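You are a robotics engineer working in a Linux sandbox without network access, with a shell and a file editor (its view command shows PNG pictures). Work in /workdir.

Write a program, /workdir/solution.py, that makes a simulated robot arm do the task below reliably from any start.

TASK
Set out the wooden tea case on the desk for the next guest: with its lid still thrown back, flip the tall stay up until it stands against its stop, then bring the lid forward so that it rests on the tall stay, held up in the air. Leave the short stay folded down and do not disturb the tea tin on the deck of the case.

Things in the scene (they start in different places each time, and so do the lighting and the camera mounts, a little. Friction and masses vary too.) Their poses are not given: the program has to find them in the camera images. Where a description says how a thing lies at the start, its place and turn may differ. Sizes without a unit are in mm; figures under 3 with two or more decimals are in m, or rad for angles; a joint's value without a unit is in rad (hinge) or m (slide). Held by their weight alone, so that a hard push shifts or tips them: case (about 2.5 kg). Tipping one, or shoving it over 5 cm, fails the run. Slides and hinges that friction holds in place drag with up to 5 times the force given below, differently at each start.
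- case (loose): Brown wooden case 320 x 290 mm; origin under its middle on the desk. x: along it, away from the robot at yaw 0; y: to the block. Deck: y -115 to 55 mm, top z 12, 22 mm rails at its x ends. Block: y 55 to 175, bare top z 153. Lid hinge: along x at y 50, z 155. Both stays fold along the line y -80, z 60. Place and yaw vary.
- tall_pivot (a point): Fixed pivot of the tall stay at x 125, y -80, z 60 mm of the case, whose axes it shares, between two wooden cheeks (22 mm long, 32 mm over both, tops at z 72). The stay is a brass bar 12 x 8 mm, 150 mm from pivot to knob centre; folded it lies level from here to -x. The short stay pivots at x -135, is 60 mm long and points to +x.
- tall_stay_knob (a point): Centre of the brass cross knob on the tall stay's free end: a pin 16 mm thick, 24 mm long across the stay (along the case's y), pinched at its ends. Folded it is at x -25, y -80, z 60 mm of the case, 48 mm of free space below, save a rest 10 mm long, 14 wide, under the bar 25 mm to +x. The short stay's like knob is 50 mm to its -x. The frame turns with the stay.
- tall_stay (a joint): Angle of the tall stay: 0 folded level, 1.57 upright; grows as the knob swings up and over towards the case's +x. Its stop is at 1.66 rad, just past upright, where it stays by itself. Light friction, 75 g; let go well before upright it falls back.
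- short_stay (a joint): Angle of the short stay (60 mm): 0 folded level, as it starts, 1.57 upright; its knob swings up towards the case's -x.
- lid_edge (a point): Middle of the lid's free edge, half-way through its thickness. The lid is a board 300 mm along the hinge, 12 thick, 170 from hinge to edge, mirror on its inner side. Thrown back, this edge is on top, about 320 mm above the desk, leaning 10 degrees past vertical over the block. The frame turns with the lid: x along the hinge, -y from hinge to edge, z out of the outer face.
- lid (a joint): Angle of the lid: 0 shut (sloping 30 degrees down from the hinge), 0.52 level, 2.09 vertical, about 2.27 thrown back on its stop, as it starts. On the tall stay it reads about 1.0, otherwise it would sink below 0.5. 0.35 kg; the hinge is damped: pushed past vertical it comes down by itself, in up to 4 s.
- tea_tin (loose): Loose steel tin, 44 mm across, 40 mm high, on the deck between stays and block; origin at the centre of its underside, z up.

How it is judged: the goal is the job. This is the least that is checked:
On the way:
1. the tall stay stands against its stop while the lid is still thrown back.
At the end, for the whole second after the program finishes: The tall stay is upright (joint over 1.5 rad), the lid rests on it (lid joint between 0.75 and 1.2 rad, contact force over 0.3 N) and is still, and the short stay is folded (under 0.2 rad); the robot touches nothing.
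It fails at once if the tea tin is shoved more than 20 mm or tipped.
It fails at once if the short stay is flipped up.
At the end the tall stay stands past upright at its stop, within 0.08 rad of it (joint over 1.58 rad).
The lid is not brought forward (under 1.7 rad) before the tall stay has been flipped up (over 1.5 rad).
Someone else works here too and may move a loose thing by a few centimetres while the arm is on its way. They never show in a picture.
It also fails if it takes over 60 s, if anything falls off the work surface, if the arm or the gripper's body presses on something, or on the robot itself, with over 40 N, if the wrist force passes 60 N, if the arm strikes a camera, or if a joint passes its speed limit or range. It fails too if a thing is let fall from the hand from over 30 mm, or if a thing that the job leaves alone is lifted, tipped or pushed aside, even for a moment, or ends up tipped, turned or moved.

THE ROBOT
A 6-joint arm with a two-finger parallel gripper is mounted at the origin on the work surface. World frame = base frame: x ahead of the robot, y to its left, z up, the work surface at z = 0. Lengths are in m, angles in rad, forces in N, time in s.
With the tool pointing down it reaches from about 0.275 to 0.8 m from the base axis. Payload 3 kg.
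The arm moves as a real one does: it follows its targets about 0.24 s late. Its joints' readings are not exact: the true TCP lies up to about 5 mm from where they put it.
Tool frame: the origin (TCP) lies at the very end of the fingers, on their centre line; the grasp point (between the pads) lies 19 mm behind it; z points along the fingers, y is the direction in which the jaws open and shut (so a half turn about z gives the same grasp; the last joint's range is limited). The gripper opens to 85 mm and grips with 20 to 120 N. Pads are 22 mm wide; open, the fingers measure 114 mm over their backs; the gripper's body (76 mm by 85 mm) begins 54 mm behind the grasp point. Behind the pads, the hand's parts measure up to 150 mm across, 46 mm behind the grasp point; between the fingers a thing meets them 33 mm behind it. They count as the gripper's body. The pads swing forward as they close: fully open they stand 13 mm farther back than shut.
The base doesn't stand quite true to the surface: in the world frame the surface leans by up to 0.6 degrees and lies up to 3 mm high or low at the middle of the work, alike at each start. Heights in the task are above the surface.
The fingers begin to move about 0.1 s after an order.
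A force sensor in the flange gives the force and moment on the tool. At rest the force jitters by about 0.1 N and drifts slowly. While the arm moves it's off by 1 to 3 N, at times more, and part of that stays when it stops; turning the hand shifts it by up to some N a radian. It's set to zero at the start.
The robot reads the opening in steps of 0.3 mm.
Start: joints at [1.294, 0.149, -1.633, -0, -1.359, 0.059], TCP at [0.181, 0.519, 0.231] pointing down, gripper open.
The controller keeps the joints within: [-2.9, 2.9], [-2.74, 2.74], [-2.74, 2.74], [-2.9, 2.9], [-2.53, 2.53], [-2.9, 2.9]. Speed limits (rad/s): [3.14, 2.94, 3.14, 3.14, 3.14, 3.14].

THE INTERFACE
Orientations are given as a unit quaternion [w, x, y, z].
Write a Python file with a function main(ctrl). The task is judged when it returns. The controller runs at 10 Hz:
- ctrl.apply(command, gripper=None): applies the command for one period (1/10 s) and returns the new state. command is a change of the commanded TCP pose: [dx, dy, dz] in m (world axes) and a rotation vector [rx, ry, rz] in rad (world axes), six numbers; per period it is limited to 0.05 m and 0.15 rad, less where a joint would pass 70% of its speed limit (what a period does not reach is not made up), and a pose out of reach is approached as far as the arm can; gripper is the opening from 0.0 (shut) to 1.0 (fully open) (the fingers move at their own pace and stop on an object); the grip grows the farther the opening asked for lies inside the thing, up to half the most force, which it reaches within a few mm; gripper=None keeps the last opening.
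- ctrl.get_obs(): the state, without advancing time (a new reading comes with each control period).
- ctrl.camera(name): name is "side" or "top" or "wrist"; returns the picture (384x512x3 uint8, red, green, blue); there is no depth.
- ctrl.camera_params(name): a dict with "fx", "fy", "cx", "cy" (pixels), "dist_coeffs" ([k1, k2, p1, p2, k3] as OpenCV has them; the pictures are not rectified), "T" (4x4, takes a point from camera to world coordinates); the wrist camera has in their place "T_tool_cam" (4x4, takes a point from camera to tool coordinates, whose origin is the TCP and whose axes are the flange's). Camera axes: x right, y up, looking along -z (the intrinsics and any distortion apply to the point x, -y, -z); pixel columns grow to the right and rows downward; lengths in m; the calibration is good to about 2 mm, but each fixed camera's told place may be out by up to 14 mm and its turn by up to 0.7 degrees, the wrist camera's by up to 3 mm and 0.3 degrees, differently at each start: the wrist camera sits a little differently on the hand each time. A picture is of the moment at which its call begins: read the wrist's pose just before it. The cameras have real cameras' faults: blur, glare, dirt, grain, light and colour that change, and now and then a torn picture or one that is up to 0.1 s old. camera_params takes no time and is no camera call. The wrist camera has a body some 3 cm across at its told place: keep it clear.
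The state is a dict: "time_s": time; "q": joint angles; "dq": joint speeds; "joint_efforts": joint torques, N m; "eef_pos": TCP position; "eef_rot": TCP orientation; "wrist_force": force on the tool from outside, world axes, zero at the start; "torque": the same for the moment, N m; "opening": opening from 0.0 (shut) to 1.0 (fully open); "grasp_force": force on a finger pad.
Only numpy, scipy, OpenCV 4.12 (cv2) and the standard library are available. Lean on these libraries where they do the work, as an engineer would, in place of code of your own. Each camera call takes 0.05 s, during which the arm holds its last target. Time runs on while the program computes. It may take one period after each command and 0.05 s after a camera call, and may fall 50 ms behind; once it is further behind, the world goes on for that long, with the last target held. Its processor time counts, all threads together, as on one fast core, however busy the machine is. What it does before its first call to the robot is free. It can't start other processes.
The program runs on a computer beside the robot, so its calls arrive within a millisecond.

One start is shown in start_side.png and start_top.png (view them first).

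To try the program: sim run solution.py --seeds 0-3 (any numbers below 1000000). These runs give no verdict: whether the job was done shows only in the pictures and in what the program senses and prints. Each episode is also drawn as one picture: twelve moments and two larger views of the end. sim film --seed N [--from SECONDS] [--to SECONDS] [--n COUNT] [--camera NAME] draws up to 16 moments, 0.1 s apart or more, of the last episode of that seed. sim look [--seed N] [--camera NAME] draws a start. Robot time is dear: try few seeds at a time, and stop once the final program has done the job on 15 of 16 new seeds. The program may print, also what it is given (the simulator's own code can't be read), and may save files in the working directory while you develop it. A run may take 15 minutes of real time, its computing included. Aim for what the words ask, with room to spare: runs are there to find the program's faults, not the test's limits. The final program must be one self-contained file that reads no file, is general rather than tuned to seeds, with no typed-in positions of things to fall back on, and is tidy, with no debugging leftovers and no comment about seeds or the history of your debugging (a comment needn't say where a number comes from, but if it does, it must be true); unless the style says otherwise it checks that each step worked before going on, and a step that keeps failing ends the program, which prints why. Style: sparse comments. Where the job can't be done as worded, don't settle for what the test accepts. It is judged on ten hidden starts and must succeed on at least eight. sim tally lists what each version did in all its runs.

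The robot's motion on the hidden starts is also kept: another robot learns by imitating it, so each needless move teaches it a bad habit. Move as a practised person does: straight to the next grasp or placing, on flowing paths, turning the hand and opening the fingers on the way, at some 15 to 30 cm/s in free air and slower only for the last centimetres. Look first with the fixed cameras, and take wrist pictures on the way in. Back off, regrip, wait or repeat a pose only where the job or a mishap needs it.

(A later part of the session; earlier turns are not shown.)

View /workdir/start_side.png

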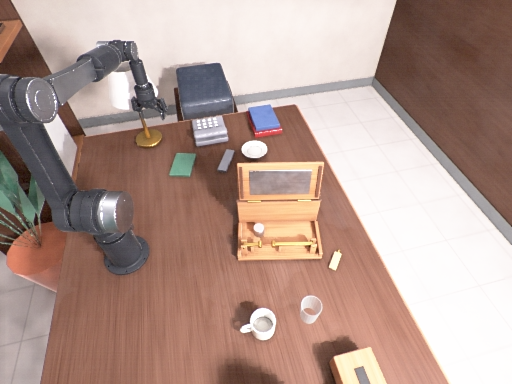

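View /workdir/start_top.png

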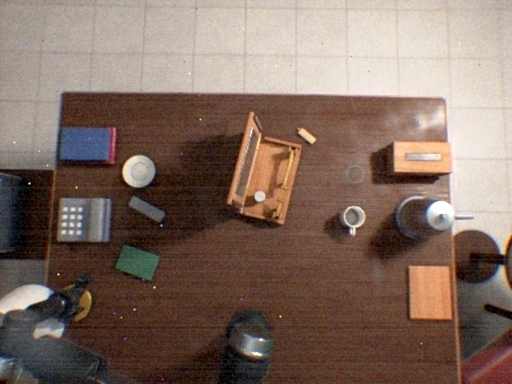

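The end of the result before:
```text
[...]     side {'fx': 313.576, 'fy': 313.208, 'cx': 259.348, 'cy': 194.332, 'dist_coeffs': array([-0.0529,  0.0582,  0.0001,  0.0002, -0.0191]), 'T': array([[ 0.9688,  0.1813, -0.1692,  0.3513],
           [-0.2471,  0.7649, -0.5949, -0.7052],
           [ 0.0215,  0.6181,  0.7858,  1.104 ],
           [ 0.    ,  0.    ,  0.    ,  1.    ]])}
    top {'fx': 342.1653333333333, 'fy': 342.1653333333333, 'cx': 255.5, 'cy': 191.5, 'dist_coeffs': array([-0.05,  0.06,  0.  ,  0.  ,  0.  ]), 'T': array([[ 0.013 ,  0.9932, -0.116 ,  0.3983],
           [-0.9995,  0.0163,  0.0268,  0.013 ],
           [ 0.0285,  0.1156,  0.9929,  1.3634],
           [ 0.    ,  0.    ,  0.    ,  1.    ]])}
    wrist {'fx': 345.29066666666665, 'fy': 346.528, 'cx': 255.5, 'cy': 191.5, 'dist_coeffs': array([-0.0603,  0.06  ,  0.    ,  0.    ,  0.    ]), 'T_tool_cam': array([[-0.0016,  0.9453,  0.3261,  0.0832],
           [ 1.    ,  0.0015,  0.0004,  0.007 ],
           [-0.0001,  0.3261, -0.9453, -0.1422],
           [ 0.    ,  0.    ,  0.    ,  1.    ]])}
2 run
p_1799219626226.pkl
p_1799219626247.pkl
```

```bash
cd /workdir; cat > coarse.py <<'E'
import numpy as np, cv2
from scipy.spatial.transform import Rotation as Rot
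class View:
    def __init__(s,img,par,T):
        s.img=img; s.par=par; s.T=np.array(T)@np.diag([1,-1,-1,1.])
    def project(s,P):
        c=(P-s.T[:3,3].astype(P.dtype))@s.T[:3,:3].astype(P.dtype)
        z=np.maximum(c[...,2],1e-3); x=c[...,0]/z; y=c[...,1]/z
        k1,k2,p1,p2,k3=[float(k) for k in s.par['dist_coeffs']]
        r=np.minimum(x*x+y*y,1.5); g=1+r*(k1+r*(k2+r*k3))
        return np.stack([s.par['fx']*x*g+s.par['cx'],s.par['fy']*y*g+s.par['cy']],-1)
def place(poses,P):
    poses=np.asarray(poses,P.dtype); c,s=np.cos(poses[...,2:3]),np.sin(poses[...,2:3])
    x=c*P[:,0]-s*P[:,1]+poses[...,0:1]; y=s*P[:,0]+c*P[:,1]+poses[...,1:2]
    return np.stack([x,y,np.broadcast_to(P[:,2],x.shape)],-1)
def lidpt(x,d,h,a=2.27):
    e=a-0.5236
    return (x,50-d*np.cos(e)+h*np.sin(e),155+d*np.sin(e)+h*np.cos(e))
def tmpl():
    P=[]
    for x in np.linspace(-140,140,6):
        P+=[(x,-100,12,1),(x,-50,12,1),(x,10,12,1),(x,-145,0,0),(*lidpt(x,160,-6),1),(*lidpt(x,205,0),0),(*lidpt(x*.6,90,-6),0)]
    for y in (-100,-50,0):
        P+=[(-190,y,0,0),(190,y,0,0)]
    for d in (30,90,140):
        P+=[(*lidpt(s*125,d,-6),1) for s in(-1,1)]+[(*lidpt(s*185,d,-6),0) for s in(-1,1)]
    P=np.array(P,np.float32); return P[:,:3]/1000,P[:,3]
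def coarse(views):
    P,l=tmpl(); l=(l-l.mean())/np.linalg.norm(l-l.mean())
    F=[]
    for v in views:
        f=v.img.astype(np.float32); F.append(cv2.GaussianBlur((f[...,0]+f[...,1])/2-f[...,2],(0,0),2))
    def sc(G):
        W=place(G,P); t=0
        for v,f in zip(views,F):
            u=v.project(W).astype(np.float32); a=cv2.remap(f,u,None,cv2.INTER_LINEAR,borderMode=cv2.BORDER_REPLICATE)
            a-=a.mean(1,keepdims=True); t=t+a@l/(np.linalg.norm(a,axis=1)+20)
        return t
    g=lambda *a:np.stack(np.meshgrid(*a),-1).reshape(-1,3)
    G=g(np.arange(.35,.8,.02),np.arange(-.35,.35,.02),np.arange(-.9,.91,.12)); s=sc(G); b=G[s.argmax()]
    G=b+g(np.arange(-.03,.031,.005),np.arange(-.03,.031,.005),np.arange(-.16,.161,.02)); s=sc(G)
    return G[s.argmax()],s.max()
E
cat > probe2.py <<'E'
import pickle,time
def main(ctrl):
    np.set_printoptions(precision=4,suppress=True)
    D=[]
    def snap(n):
        o=ctrl.get_obs(); im=ctrl.camera(n); p=ctrl.camera_params(n); D.append((n,o,p,im))
        return View(im,p,p['T']) if n!='wrist' else None
    pose,s=coarse([snap('side'),snap('top')]); print(pose,s)
    o=ctrl.get_obs(); cp=o['eef_pos'].copy(); cr=Rot.from_quat(o['eef_rot'],scalar_first=True)
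    R=Rot.from_euler('z',pose[2])*Rot.from_euler('x',np.pi)
    st=dict(p=cp,r=cr); log=[]
    def go(pc,n,g=None,hold=5):
        p=place(pose,np.array([pc])/1000.)[0]; d=(p-st['p'])/n; w=(R*st['r'].inv()).as_rotvec()/n
        for i in range(n+hold):
            k=i<n
            o=ctrl.apply(np.r_[d,w]*k,g); st['p']=st['p']+d*k; log.append((st['p'],o))
        st['r']=R
        print(o['eef_pos']-p,o['q'],o['wrist_force'],o['opening'])
    for i in range(6): ctrl.apply([.01,-.01,.028,0,0,0]); st['p']=st['p']+[.01,-.01,.028]
    go((-25,0,400),20); snap('wrist')
    go((-25,-80,300),6,.6); snap('wrist')
    go((-25,-80,200),6); snap('wrist')
    go((-25,-80,140),4); snap('wrist')
    go((-25,-80,100),4); snap('wrist'); snap('side');snap('top')
    pickle.dump((pose,D,log),open('data/q_%d.pkl'%int(pose[0]*1e3+pose[1]*1e6+1e6),'wb'))
E
cat coarse.py probe2.py > p2.py
python3 - <<'E'
from coarse import *
import pickle,glob,time
for f in sorted(glob.glob('data/p_*')):
    d=pickle.load(open(f,'rb')); t=time.time()
    print(coarse([View(d[n][1],d[n][0],d[n][0]['T']) for n in('side','top')]),time.time()-t)
for s in range(1,13):
    V=[View(cv2.imread(f'looks/{n}_{s}.png')[...,::-1],d[n][0],d[n][0]['T']) for n in('side','top')]
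    print(s,coarse(V),coarse(V[:1]),coarse(V[1:]))
E
```

```text
(array([0.565, 0.175, 0.12 ]), np.float32(1.1523657)) 0.06558418273925781
(array([ 0.56 ,  0.065, -0.08 ]), np.float32(1.6376128)) 0.04899430274963379
1 (array([0.58, 0.16, 0.14]), np.float32(1.2382659)) (array([0.595, 0.14 , 0.16 ]), np.float32(0.70683694)) (array([0.57 , 0.165, 0.14 ]), np.float32(0.7720822))
2 (array([ 0.56 ,  0.065, -0.08 ]), np.float32(1.6344938)) (array([ 0.56,  0.07, -0.06]), np.float32(0.84220606)) (array([ 0.56 ,  0.065, -0.08 ]), np.float32(0.7942373))
3 (array([ 0.595, -0.115,  0.2  ]), np.float32(1.0935632)) (array([ 0.595, -0.105,  0.22 ]), np.float32(0.75042313)) (array([ 0.575, -0.145,  0.22 ]), np.float32(0.49674508))
4 (array([0.57, 0.11, 0.22]), np.float32(1.19419)) (array([0.62 , 0.115, 0.24 ]), np.float32(0.7820809)) (array([0.57 , 0.115, 0.28 ]), np.float32(0.7522682))
5 (array([ 0.64,  0.01, -0.36]), np.float32(1.2153095)) (array([ 0.64, -0.02, -0.24]), np.float32(0.5776229)) (array([ 0.64,  0.01, -0.36]), np.float32(0.71277595))
6 (array([ 0.635,  0.085, -0.3  ]), np.float32(1.2066164)) (array([ 0.645,  0.06 , -0.3  ]), np.float32(0.7087931)) (array([ 0.615,  0.095, -0.24 ]), np.float32(0.7977681))
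7 (array([0.57 , 0.155, 0.1  ]), np.float32(1.218441)) (array([0.585, 0.15 , 0.18 ]), np.float32(0.6311002)) (array([0.56 , 0.155, 0.08 ]), np.float32(0.65355015))
8 (array([0.54 , 0.085, 0.34 ]), np.float32(1.0595164)) (array([0.545, 0.08 , 0.38 ]), np.float32(0.66806376)) (array([0.535, 0.13 , 0.34 ]), np.float32(0.6864153))
9 (array([0.585, 0.005, 0.02 ]), np.float32(1.1754493)) (array([ 5.80000000e-01, -1.50000000e-02, -1.66533454e-16]), np.float32(0.7869519)) (array([0.585, 0.01 , 0.04 ]), np.float32(0.5373709))
10 (array([ 0.605, -0.12 , -0.56 ]), np.float32(1.3249502)) (array([ 0.58, -0.13, -0.66]), np.float32(0.8054114)) (array([ 0.62, -0.12, -0.56]), np.float32(0.7451455))
11 (array([0.55 , 0.095, 0.04 ]), np.float32(1.0016116)) (array([ 0.56 ,  0.075, -0.04 ]), np.float32(0.6832674)) (array([0.51 , 0.095, 0.1  ]), np.float32(0.67823356))
12 (array([ 0.585,  0.1  , -0.1  ]), np.float32(1.324532)) (array([ 0.58 ,  0.065, -0.04 ]), np.float32(0.78880054)) (array([ 0.585,  0.11 , -0.12 ]), np.float32(0.8073828))
```

```bash
cd /workdir; sim run p2.py --seeds 4-6; sim run p2.py --seeds 10; cat > show.py <<'E'
import pickle,glob,cv2,numpy as np
rows=[]
for f in sorted(glob.glob('data/q_*')):
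    pose,D,log=pickle.load(open(f,'rb'))
    w=[d[3][...,::-1] for d in D if d[0]=='wrist']
    rows.append(np.hstack([w[0],w[1],w[2],w[4]]))
cv2.imwrite('m.png',np.vstack(rows))
E
python3 show.py
```

View /workdir/m.png

```text
seed 4: ran (8.98 s, 0.13 s of it while the program computed)
  peaks (forces smoothed over 0.04 s; joint_speed as a share of its limit): {'wrist_N': 1.59, 'joint_speed': 0.17}
  printed:
    [0.56  0.125 0.28 ] 1.5628004
    [-0.0011  0.0016  0.0011] [ 0.2793  0.1225 -1.3236  0.0001 -1.6932 -0.0049] [0.7752 3.1656 0.8015] 1.0002927400468384
    [0.0001 0.0009 0.002 ] [ 0.133   0.147  -1.4937  0.0001 -1.4992 -0.1467] [-0.0566  2.9994 -0.009 ] 0.6001756440281031
    [0.0003 0.0003 0.0017] [ 0.1319  0.192  -1.6449  0.0001 -1.3032 -0.1482] [0.3837 3.2299 0.1499] 0.6001756440281031
    [0.0003 0.0002 0.0016] [ 0.1319  0.2433 -1.7108  0.0001 -1.1861 -0.1482] [-0.2074  2.8526  0.5595] 0.6001756440281031
    [0.0002 0.0002 0.0012] [ 0.1319  0.2877 -1.7446  0.0001 -1.1079 -0.1482] [ 0.1492  3.122  -0.065 ] 0.6001756440281031
seed 5: ran (8.96 s, 0.11 s of it while the program computed)
  peaks (forces smoothed over 0.04 s; joint_speed as a share of its limit): {'wrist_N': 1.59, 'joint_speed': 0.19}
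  printed:
    [ 0.61  0.01 -0.4 ] 1.3002882
    [-0.0012  0.0024  0.0014] [ 0.093   0.2276 -1.2042  0.0001 -1.7073  0.4864] [ 2.6924 -1.848   0.5626] 1.0002927400468384
    [0.0008 0.0011 0.0017] [-0.0367  0.1468 -1.4945  0.     -1.5001  0.3638] [ 3.5622 -0.9946  0.9935] 0.6001756440281031
    [0.0004 0.0004 0.0021] [-0.0381  0.1884 -1.6483  0.0001 -1.3027  0.3621] [ 3.547  -2.5802 -0.4836] 0.6001756440281031
    [ 0.0004 -0.      0.0016] [-0.0381  0.2403 -1.7143 -0.0013 -1.1854  0.3621] [ 3.3572 -1.898   0.6033] 0.6001756440281031
    [0.0002 0.     0.0012] [-0.0381  0.2849 -1.7481 -0.0013 -1.1073  0.3621] [ 3.024  -1.7435  0.1579] 0.6001756440281031
seed 6: ran (8.97 s, 0.12 s of it while the program computed)
  peaks (forces smoothed over 0.04 s; joint_speed as a share of its limit): {'wrist_N': 1.59, 'joint_speed': 0.17}
  printed:
    [ 0.61   0.085 -0.26 ] 1.5005615
    [-0.0013  0.002   0.0013] [ 0.2131  0.2442 -1.1849  0.0001 -1.7103  0.4672] [ 1.8091 -4.0736  0.0625] 1.0002927400468384
    [0.0007 0.0012 0.0017] [ 0.0841  0.1654 -1.4737  0.0001 -1.5023  0.3446] [ 1.7041 -4.5676 -0.2157] 0.6001756440281031
    [0.0003 0.0004 0.0021] [ 0.0827  0.2065 -1.6275  0.0001 -1.3055  0.3429] [ 1.8691 -4.6443  0.6047] 0.6001756440281031
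    [0.0003 0.0004 0.0016] [ 0.0828  0.2579 -1.6933  0.0001 -1.189   0.3429] [ 1.0039 -4.1646 -0.1243] 0.6001756440281031
    [ 0.0002 -0.      0.0012] [ 0.0828  0.3018 -1.7271 -0.0013 -1.1114  0.3429] [ 1.8114 -4.3651  0.4987] 0.6001756440281031
seed 4 drawn, picture: /workdir/pics/film_5_4.png
seed 5 drawn, picture: /workdir/pics/film_5_5.png
seed 6 drawn, picture: /workdir/pics/film_5_6.png
3 run
seed 10: ran (8.93 s, 0.08 s of it while the program computed)
  peaks (forces smoothed over 0.04 s; joint_speed as a share of its limit): {'wrist_N': 1.59, 'joint_speed': 0.24}
  printed:
    [ 0.58 -0.12 -0.56] 1.5109274
    [-0.001   0.003   0.0017] [-0.1268  0.1748 -1.2644  0.0001 -1.6994  0.4258] [1.9561 1.5476 0.4697] 1.0002927400468384
    [0.0009 0.0009 0.0017] [-0.2645  0.1105 -1.5342  0.     -1.4965  0.296 ] [2.3958 0.8187 0.0543] 0.6001756440281031
    [0.0004 0.0003 0.0021] [-0.2658  0.1536 -1.6877  0.0002 -1.2982  0.2943] [1.6448 1.4128 0.3494] 0.6001756440281031
    [0.0003 0.0003 0.0015] [-0.2659  0.2067 -1.754   0.0001 -1.1794  0.2942] [1.8347 1.4543 0.5934] 0.6001756440281031
    [ 0.0002 -0.      0.0013] [-0.2658  0.2521 -1.7881 -0.0013 -1.1     0.2942] [1.8441 1.477  0.9969] 0.6001756440281031
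seed 10 drawn, picture: /workdir/pics/film_6_10.png
1 run
```

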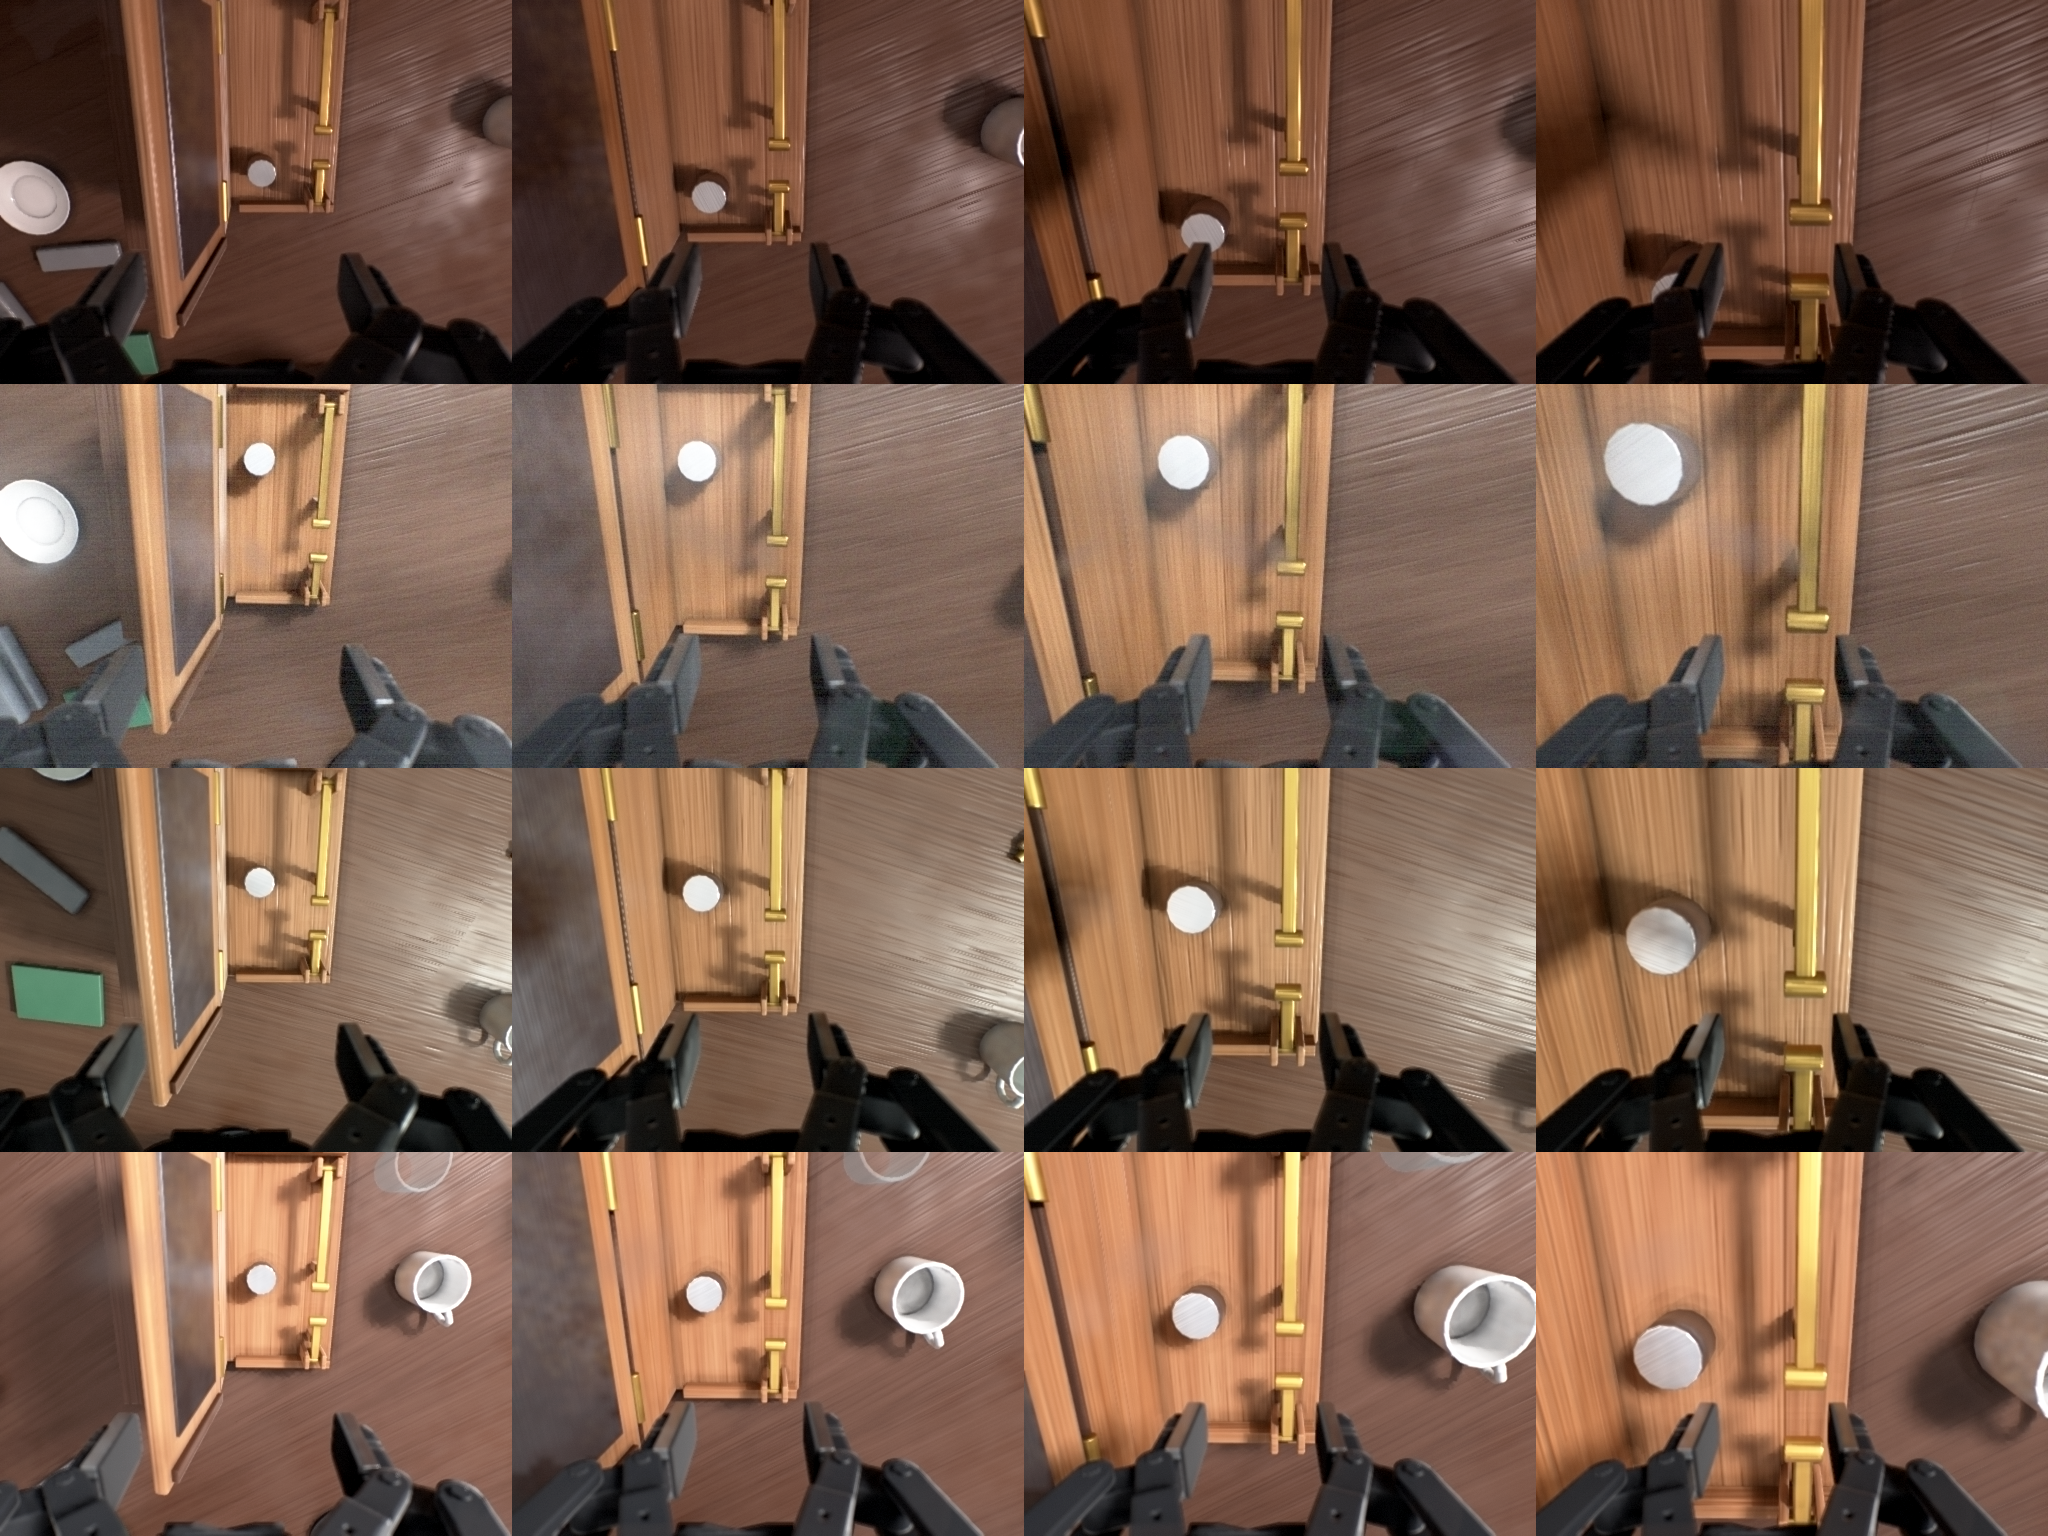

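```bash
cd /workdir; cat > solution.py <<'E'
"""Flip the tea case's tall stay up, then tip the lid forward onto it.

A case pose is (x, y, z, yaw) in the world; points of the case are in mm in its own frame.
"""
import cv2
import numpy as np
from scipy.interpolate import BSpline
from scipy.spatial.transform import Rotation

cv2.setNumThreads(1)

PERIOD = 0.1
JAW_SPAN = 85.0
PIVOT = np.array([125.0, -80.0, 60.0])
STAY_LENGTH, STAY_STOP, KNOB_LENGTH = 150.0, 1.66, 24.0
LID_BACK, LID_LEVEL = 2.27, 0.524
GRASP_DEPTH = np.array([0.0, 0.0, 14.0])
JAWS_READY, JAWS_PINCH = 46 / JAW_SPAN, 22 / JAW_SPAN


class StepFailed(Exception):
    pass


# ---------------------------------------------------------------- geometry

def to_world(poses, points):
    poses = np.asarray(poses)[..., None, :]
    p = (np.atleast_2d(points) / 1000).astype(poses.dtype)
    c, s = np.cos(poses[..., 3]), np.sin(poses[..., 3])
    turned = np.broadcast_arrays(c * p[:, 0] - s * p[:, 1], s * p[:, 0] + c * p[:, 1], p[:, 2])
    return np.stack(turned, -1) + poses[..., :3]


def to_case(pose, position):
    return Rotation.from_euler("z", -pose[3]).apply(position - pose[:3]) * 1000


def knob_at(angle):
    return PIVOT + STAY_LENGTH * np.array([-np.cos(angle), 0.0, np.sin(angle)])


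def on_lid(x, along, out, angle):
    c, s = np.cos(angle - LID_LEVEL), np.sin(angle - LID_LEVEL)
    return x, 50 - along * c + out * s, 155 + along * s + out * c


def hand_down(pose):
    return Rotation.from_euler("xz", [np.pi, pose[3]])


def grid(*axes):
    return np.stack(np.meshgrid(*axes), -1).reshape(-1, len(axes))


def shifted(pose, offsets, centre):
    """The pose moved by each (dx, dy, dz, turn about the case point `centre`)."""
    poses = pose + offsets
    poses[:, :3] += to_world(pose, centre) + offsets[:, :3] - to_world(poses, centre)[:, 0]
    return poses


# ---------------------------------------------------------------- vision

class View:
    def __init__(self, image, params, world_from_camera):
        self.rgb = image.astype(np.float32)
        self.params = params
        self.T = (world_from_camera @ np.diag([1, -1, -1, 1])).astype(np.float32)

    def project(self, points):
        c = (points.astype(np.float32) - self.T[:3, 3]) @ self.T[:3, :3]
        xy = c[..., :2] / np.maximum(c[..., 2:], 1e-3)
        r2 = np.minimum(xy[..., :1] ** 2 + xy[..., 1:] ** 2, 1.5)
        k1, k2, _, _, k3 = map(float, self.params["dist_coeffs"])
        focal = np.float32([self.params["fx"], self.params["fy"]])
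        centre = np.float32([self.params["cx"], self.params["cy"]])
        return xy * (1 + r2 * (k1 + r2 * (k2 + r2 * k3))) * focal + centre

    def wood(self, blur):
        return cv2.GaussianBlur(self.rgb @ np.float32([0.5, 0.5, -1]) / 255, (0, 0), blur)

    def brass(self, blur):
        rgb = cv2.GaussianBlur(self.rgb, (0, 0), blur)
        return (rgb @ np.float32([-1, 2, -1])) / (rgb @ np.float32([1, 1, 1]) + 60)

    def match(self, feature, points, labels):
        """Correlation of the feature with the labels, for each row of world points."""
        values = cv2.remap(feature, self.project(points), None, cv2.INTER_LINEAR,
                           borderMode=cv2.BORDER_REPLICATE)
        values -= values.mean(1, keepdims=True)
        spread = np.sqrt((values ** 2).mean(1)) + 0.01
        return values @ (labels - labels.mean()) / (len(labels) * labels.std() * spread)


def case_pattern():
    """Points on the case's pale wood (1) and on the desk or the mirror (0)."""
    rows = []
    for x in np.linspace(-140, 140, 6):
        rows += [(x, y, 12, 1) for y in (-100, -50, 10)] + [(x, -145, 0, 0)]
        rows += [(*on_lid(x, 160, -6, LID_BACK), 1), (*on_lid(x, 205, 0, LID_BACK), 0),
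                 (*on_lid(0.6 * x, 90, -6, LID_BACK), 0)]
    for side in (-1, 1):
        rows += [(side * 190, y, 0, 0) for y in (-100, -50, 0)]
        for along in (30, 90, 140):
            rows += [(*on_lid(side * 125, along, -6, LID_BACK), 1),
                     (*on_lid(side * 185, along, -6, LID_BACK), 0)]
    return np.hsplit(np.float32(rows), [3])[0], np.float32(rows)[:, 3]


def knob_outline(knob):
    edges = []
    for side in (-1, 1):
        edges += [(*(knob + (dx, side * 12, 0)), 0, side, 0) for dx in (-4, 0, 4)]
        edges += [(*(knob + (side * 8, dy, 0)), side, 0, 0) for dy in (-9, 9)]
    return edges


def stays_outline():
    """Rows of (edge point, outward normal) round the two folded stays."""
    edges = knob_outline(knob_at(0)) + knob_outline(knob_at(0) - (50, 0, 0))
    for dy in (-5, 0, 5):
        edges += [(-33, -80 + dy, 60, -1, 0, 0), (-67, -80 + dy, 60, 1, 0, 0)]
    for x in (-105, -92, -8, 10, 30, 50, 70, 90):
        edges += [(x, -80 + side * 6, 63, 0, side, 0) for side in (-1, 1)]
    return np.float32(edges)


def straddle(edges, inside, outside):
    points = np.vstack([edges[:, :3] - inside * edges[:, 3:], edges[:, :3] + outside * edges[:, 3:]])
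    return points, np.repeat(np.float32([1, 0]), len(edges))


def find_case(views):
    points, labels = case_pattern()
    features = [view.wood(2.0) for view in views]

    def best(poses):
        world = to_world(poses.astype(np.float32), points)
        scores = np.mean([v.match(f, world, labels) for v, f in zip(views, features)], 0)
        return poses[scores.argmax()], scores.max()

    pose, _ = best(grid(np.arange(0.35, 0.8, 0.02), np.arange(-0.4, 0.4, 0.02), [0], np.arange(-0.96, 1, 0.12)))
    near = np.linspace(-0.03, 0.03, 13)
    return best(pose + grid(near, near, [0], np.linspace(-0.16, 0.16, 17)))


def fit_stays(view, guess):
    """The case pose from the folded stays in a wrist picture, searching 6 cm round the guess."""
    edges = stays_outline()
    pixels = view.project(to_world(guess, edges[:, :3]))
    edges = edges[((pixels > 5) & (pixels < (507, 355))).all(1)]
    if len(edges) < 24:
        return guess, 0.0
    pixels_per_mm = view.params["fx"] / 1000 / np.linalg.norm(to_world(guess, knob_at(0)) - view.T[:3, 3])

    def best(poses, feature, pattern):
        scores = view.match(feature, to_world(poses.astype(np.float32), pattern[0]), pattern[1])
        return poses[scores.argmax()], scores.max()

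    wide = np.linspace(-0.06, 0.06, 25)
    pose, _ = best(shifted(guess, grid(wide, wide, [0], np.linspace(-0.24, 0.24, 7)), knob_at(0)),
                   view.brass(2.5 * pixels_per_mm), straddle(edges, 5, 7))
    feature, pattern = view.brass(max(1.0, pixels_per_mm)), straddle(edges, 2, 2)
    ray = to_world(pose, knob_at(0))[0] - view.T[:3, 3]
    steps = grid(*[[-1.0, 0.0, 1.0]] * 4) * (0.002, 0.002, 0.004, 0.02)
    steps[:, :2] += steps[:, 2:3] * ray[:2] / ray[2]
    for scale in (1, 1, 1, 0.5, 0.5, 0.5, 0.25, 0.25, 0.12):
        pose, score = best(shifted(pose, steps * scale, knob_at(0)), feature, pattern)
    return pose, score
E
cat > t1.py <<'E'
from solution import *
import pickle,glob,time
np.set_printoptions(precision=4,suppress=True)
def wv(o,p,im):
    T=np.eye(4);T[:3,:3]=Rotation.from_quat(o['eef_rot'],scalar_first=True).as_matrix();T[:3,3]=o['eef_pos']
    return View(im,p,T@p['T_tool_cam'])
rows=[]
rng=np.random.default_rng(0)
for f in sorted(glob.glob('data/q_*')):
    pose,D,log=pickle.load(open(f,'rb'))
    pose,s=find_case([View(d[3],d[2],d[2]['T']) for d in D[:2]]); print(f,pose,s)
    row=[]
    for n,o,p,im in D:
        if n!='wrist':continue
        v=wv(o,p,im);t=time.process_time();q,s=fit_stays(v,pose);t=time.process_time()-t
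        E=[]
        for k in range(10):
            q2,s2=fit_stays(v,pose+rng.uniform(-1,1,4)*[.035,.035,0,.15]);E.append(np.abs(to_world(q2,knob_at(0))-to_world(q,knob_at(0)))[0]*1e3)
        print(to_world(q,knob_at(0))[0]*1e3,q[3],s,t,np.max(E,0))
        b=cv2.cvtColor(np.clip(v.brass(1)*600+80,0,255).astype(np.uint8),cv2.COLOR_GRAY2BGR)
        for u in v.project(to_world(q,stays_outline()[:,:3])): cv2.circle(b,tuple(np.round(u).astype(int)),1,(0,0,255),-1)
        row.append(b)
    rows.append(np.hstack([row[0],row[2],row[4]]))
cv2.imwrite('m.png',np.vstack(rows))
E
python3 t1.py
```

View /workdir/m.png

```text
data/q_1010610.pkl [ 0.61  0.01  0.   -0.4 ] 0.65120137
[560.2123 -72.0064  80.48  ] -0.3876 0.5608281 0.09337165500000011 [0.542  0.2464 1.96  ]
[560.1582 -74.8045  78.48  ] -0.395 0.6117467 0.020016778000000013 [0.9112 0.3098 4.    ]
[558.2668 -74.0001  68.48  ] -0.395 0.6663177 0.025157429000000064 [1.0916 0.3694 3.04  ]
[558.2951 -73.5717  67.48  ] -0.395 0.67948407 0.025093578999999977 [1.0637 0.5071 2.04  ]
[557.4033 -73.1679  64.52  ] -0.405 0.6921225 0.021734508999999846 [0.6006 0.3313 1.    ]
data/q_1085610.pkl [ 0.61   0.085  0.    -0.26 ] 0.7515966
[559.5006   1.6083  74.48  ] -0.27240000000000003 0.62364066 0.08011117099999998 [1.6934 0.5985 6.    ]
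[560.3473  -0.4009  76.48  ] -0.275 0.63450414 0.020564637999999746 [1.4178 0.2992 4.    ]
[560.5614  -0.2999  74.52  ] -0.27740000000000004 0.67533255 0.022416279000000205 [2.311 0.433 6.04 ]
[558.4105   0.1279  68.52  ] -0.275 0.7305998 0.021567328000000163 [1.0416 0.2219 2.04  ]
[558.4004   0.05    68.    ] -0.27740000000000004 0.73425597 0.02176179900000008 [0.4226 0.1589 0.52  ]
data/q_1125560.pkl [0.56  0.125 0.    0.28 ] 0.78229076
[568.7298  32.2184  76.48  ] 0.275 0.5874299 0.09470976600000025 [0.7327 1.1456 4.    ]
[569.4133  29.5091  72.48  ] 0.275 0.65222025 0.020872457999999483 [0.7495 0.3518 3.48  ]
[569.2414  29.5024  68.52  ] 0.2726 0.69815177 0.020977157999999996 [0.7639 0.3889 2.04  ]
[567.8682  29.1805  64.    ] 0.27240000000000003 0.7268404 0.021919707999999538 [0.6345 0.1784 1.52  ]
[568.1507  29.0448  64.    ] 0.2726 0.7445161 0.022846569000000372 [1.1211 0.4647 2.48  ]
data/q_880580.pkl [ 0.58 -0.12  0.   -0.56] 0.7565488
[ 512.9708 -186.6778   74.48  ] -0.5673999999999999 0.67423785 0.08149585900000034 [1.3074 0.3479 5.    ]
[ 511.1249 -188.1095   69.52  ] -0.57 0.72804403 0.021638539000000456 [1.061  0.5262 4.    ]
[ 511.2266 -188.1183   68.    ] -0.57 0.75495124 0.021953649000000297 [0.7535 0.5177 2.    ]
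[ 510.6457 -188.0674   66.    ] -0.57 0.76879877 0.023238699000000196 [0.7722 0.4425 1.52  ]
[ 510.8586 -188.1923   65.48  ] -0.57 0.767747 0.0223496480000005 [0.3705 0.1946 1.04  ]
```

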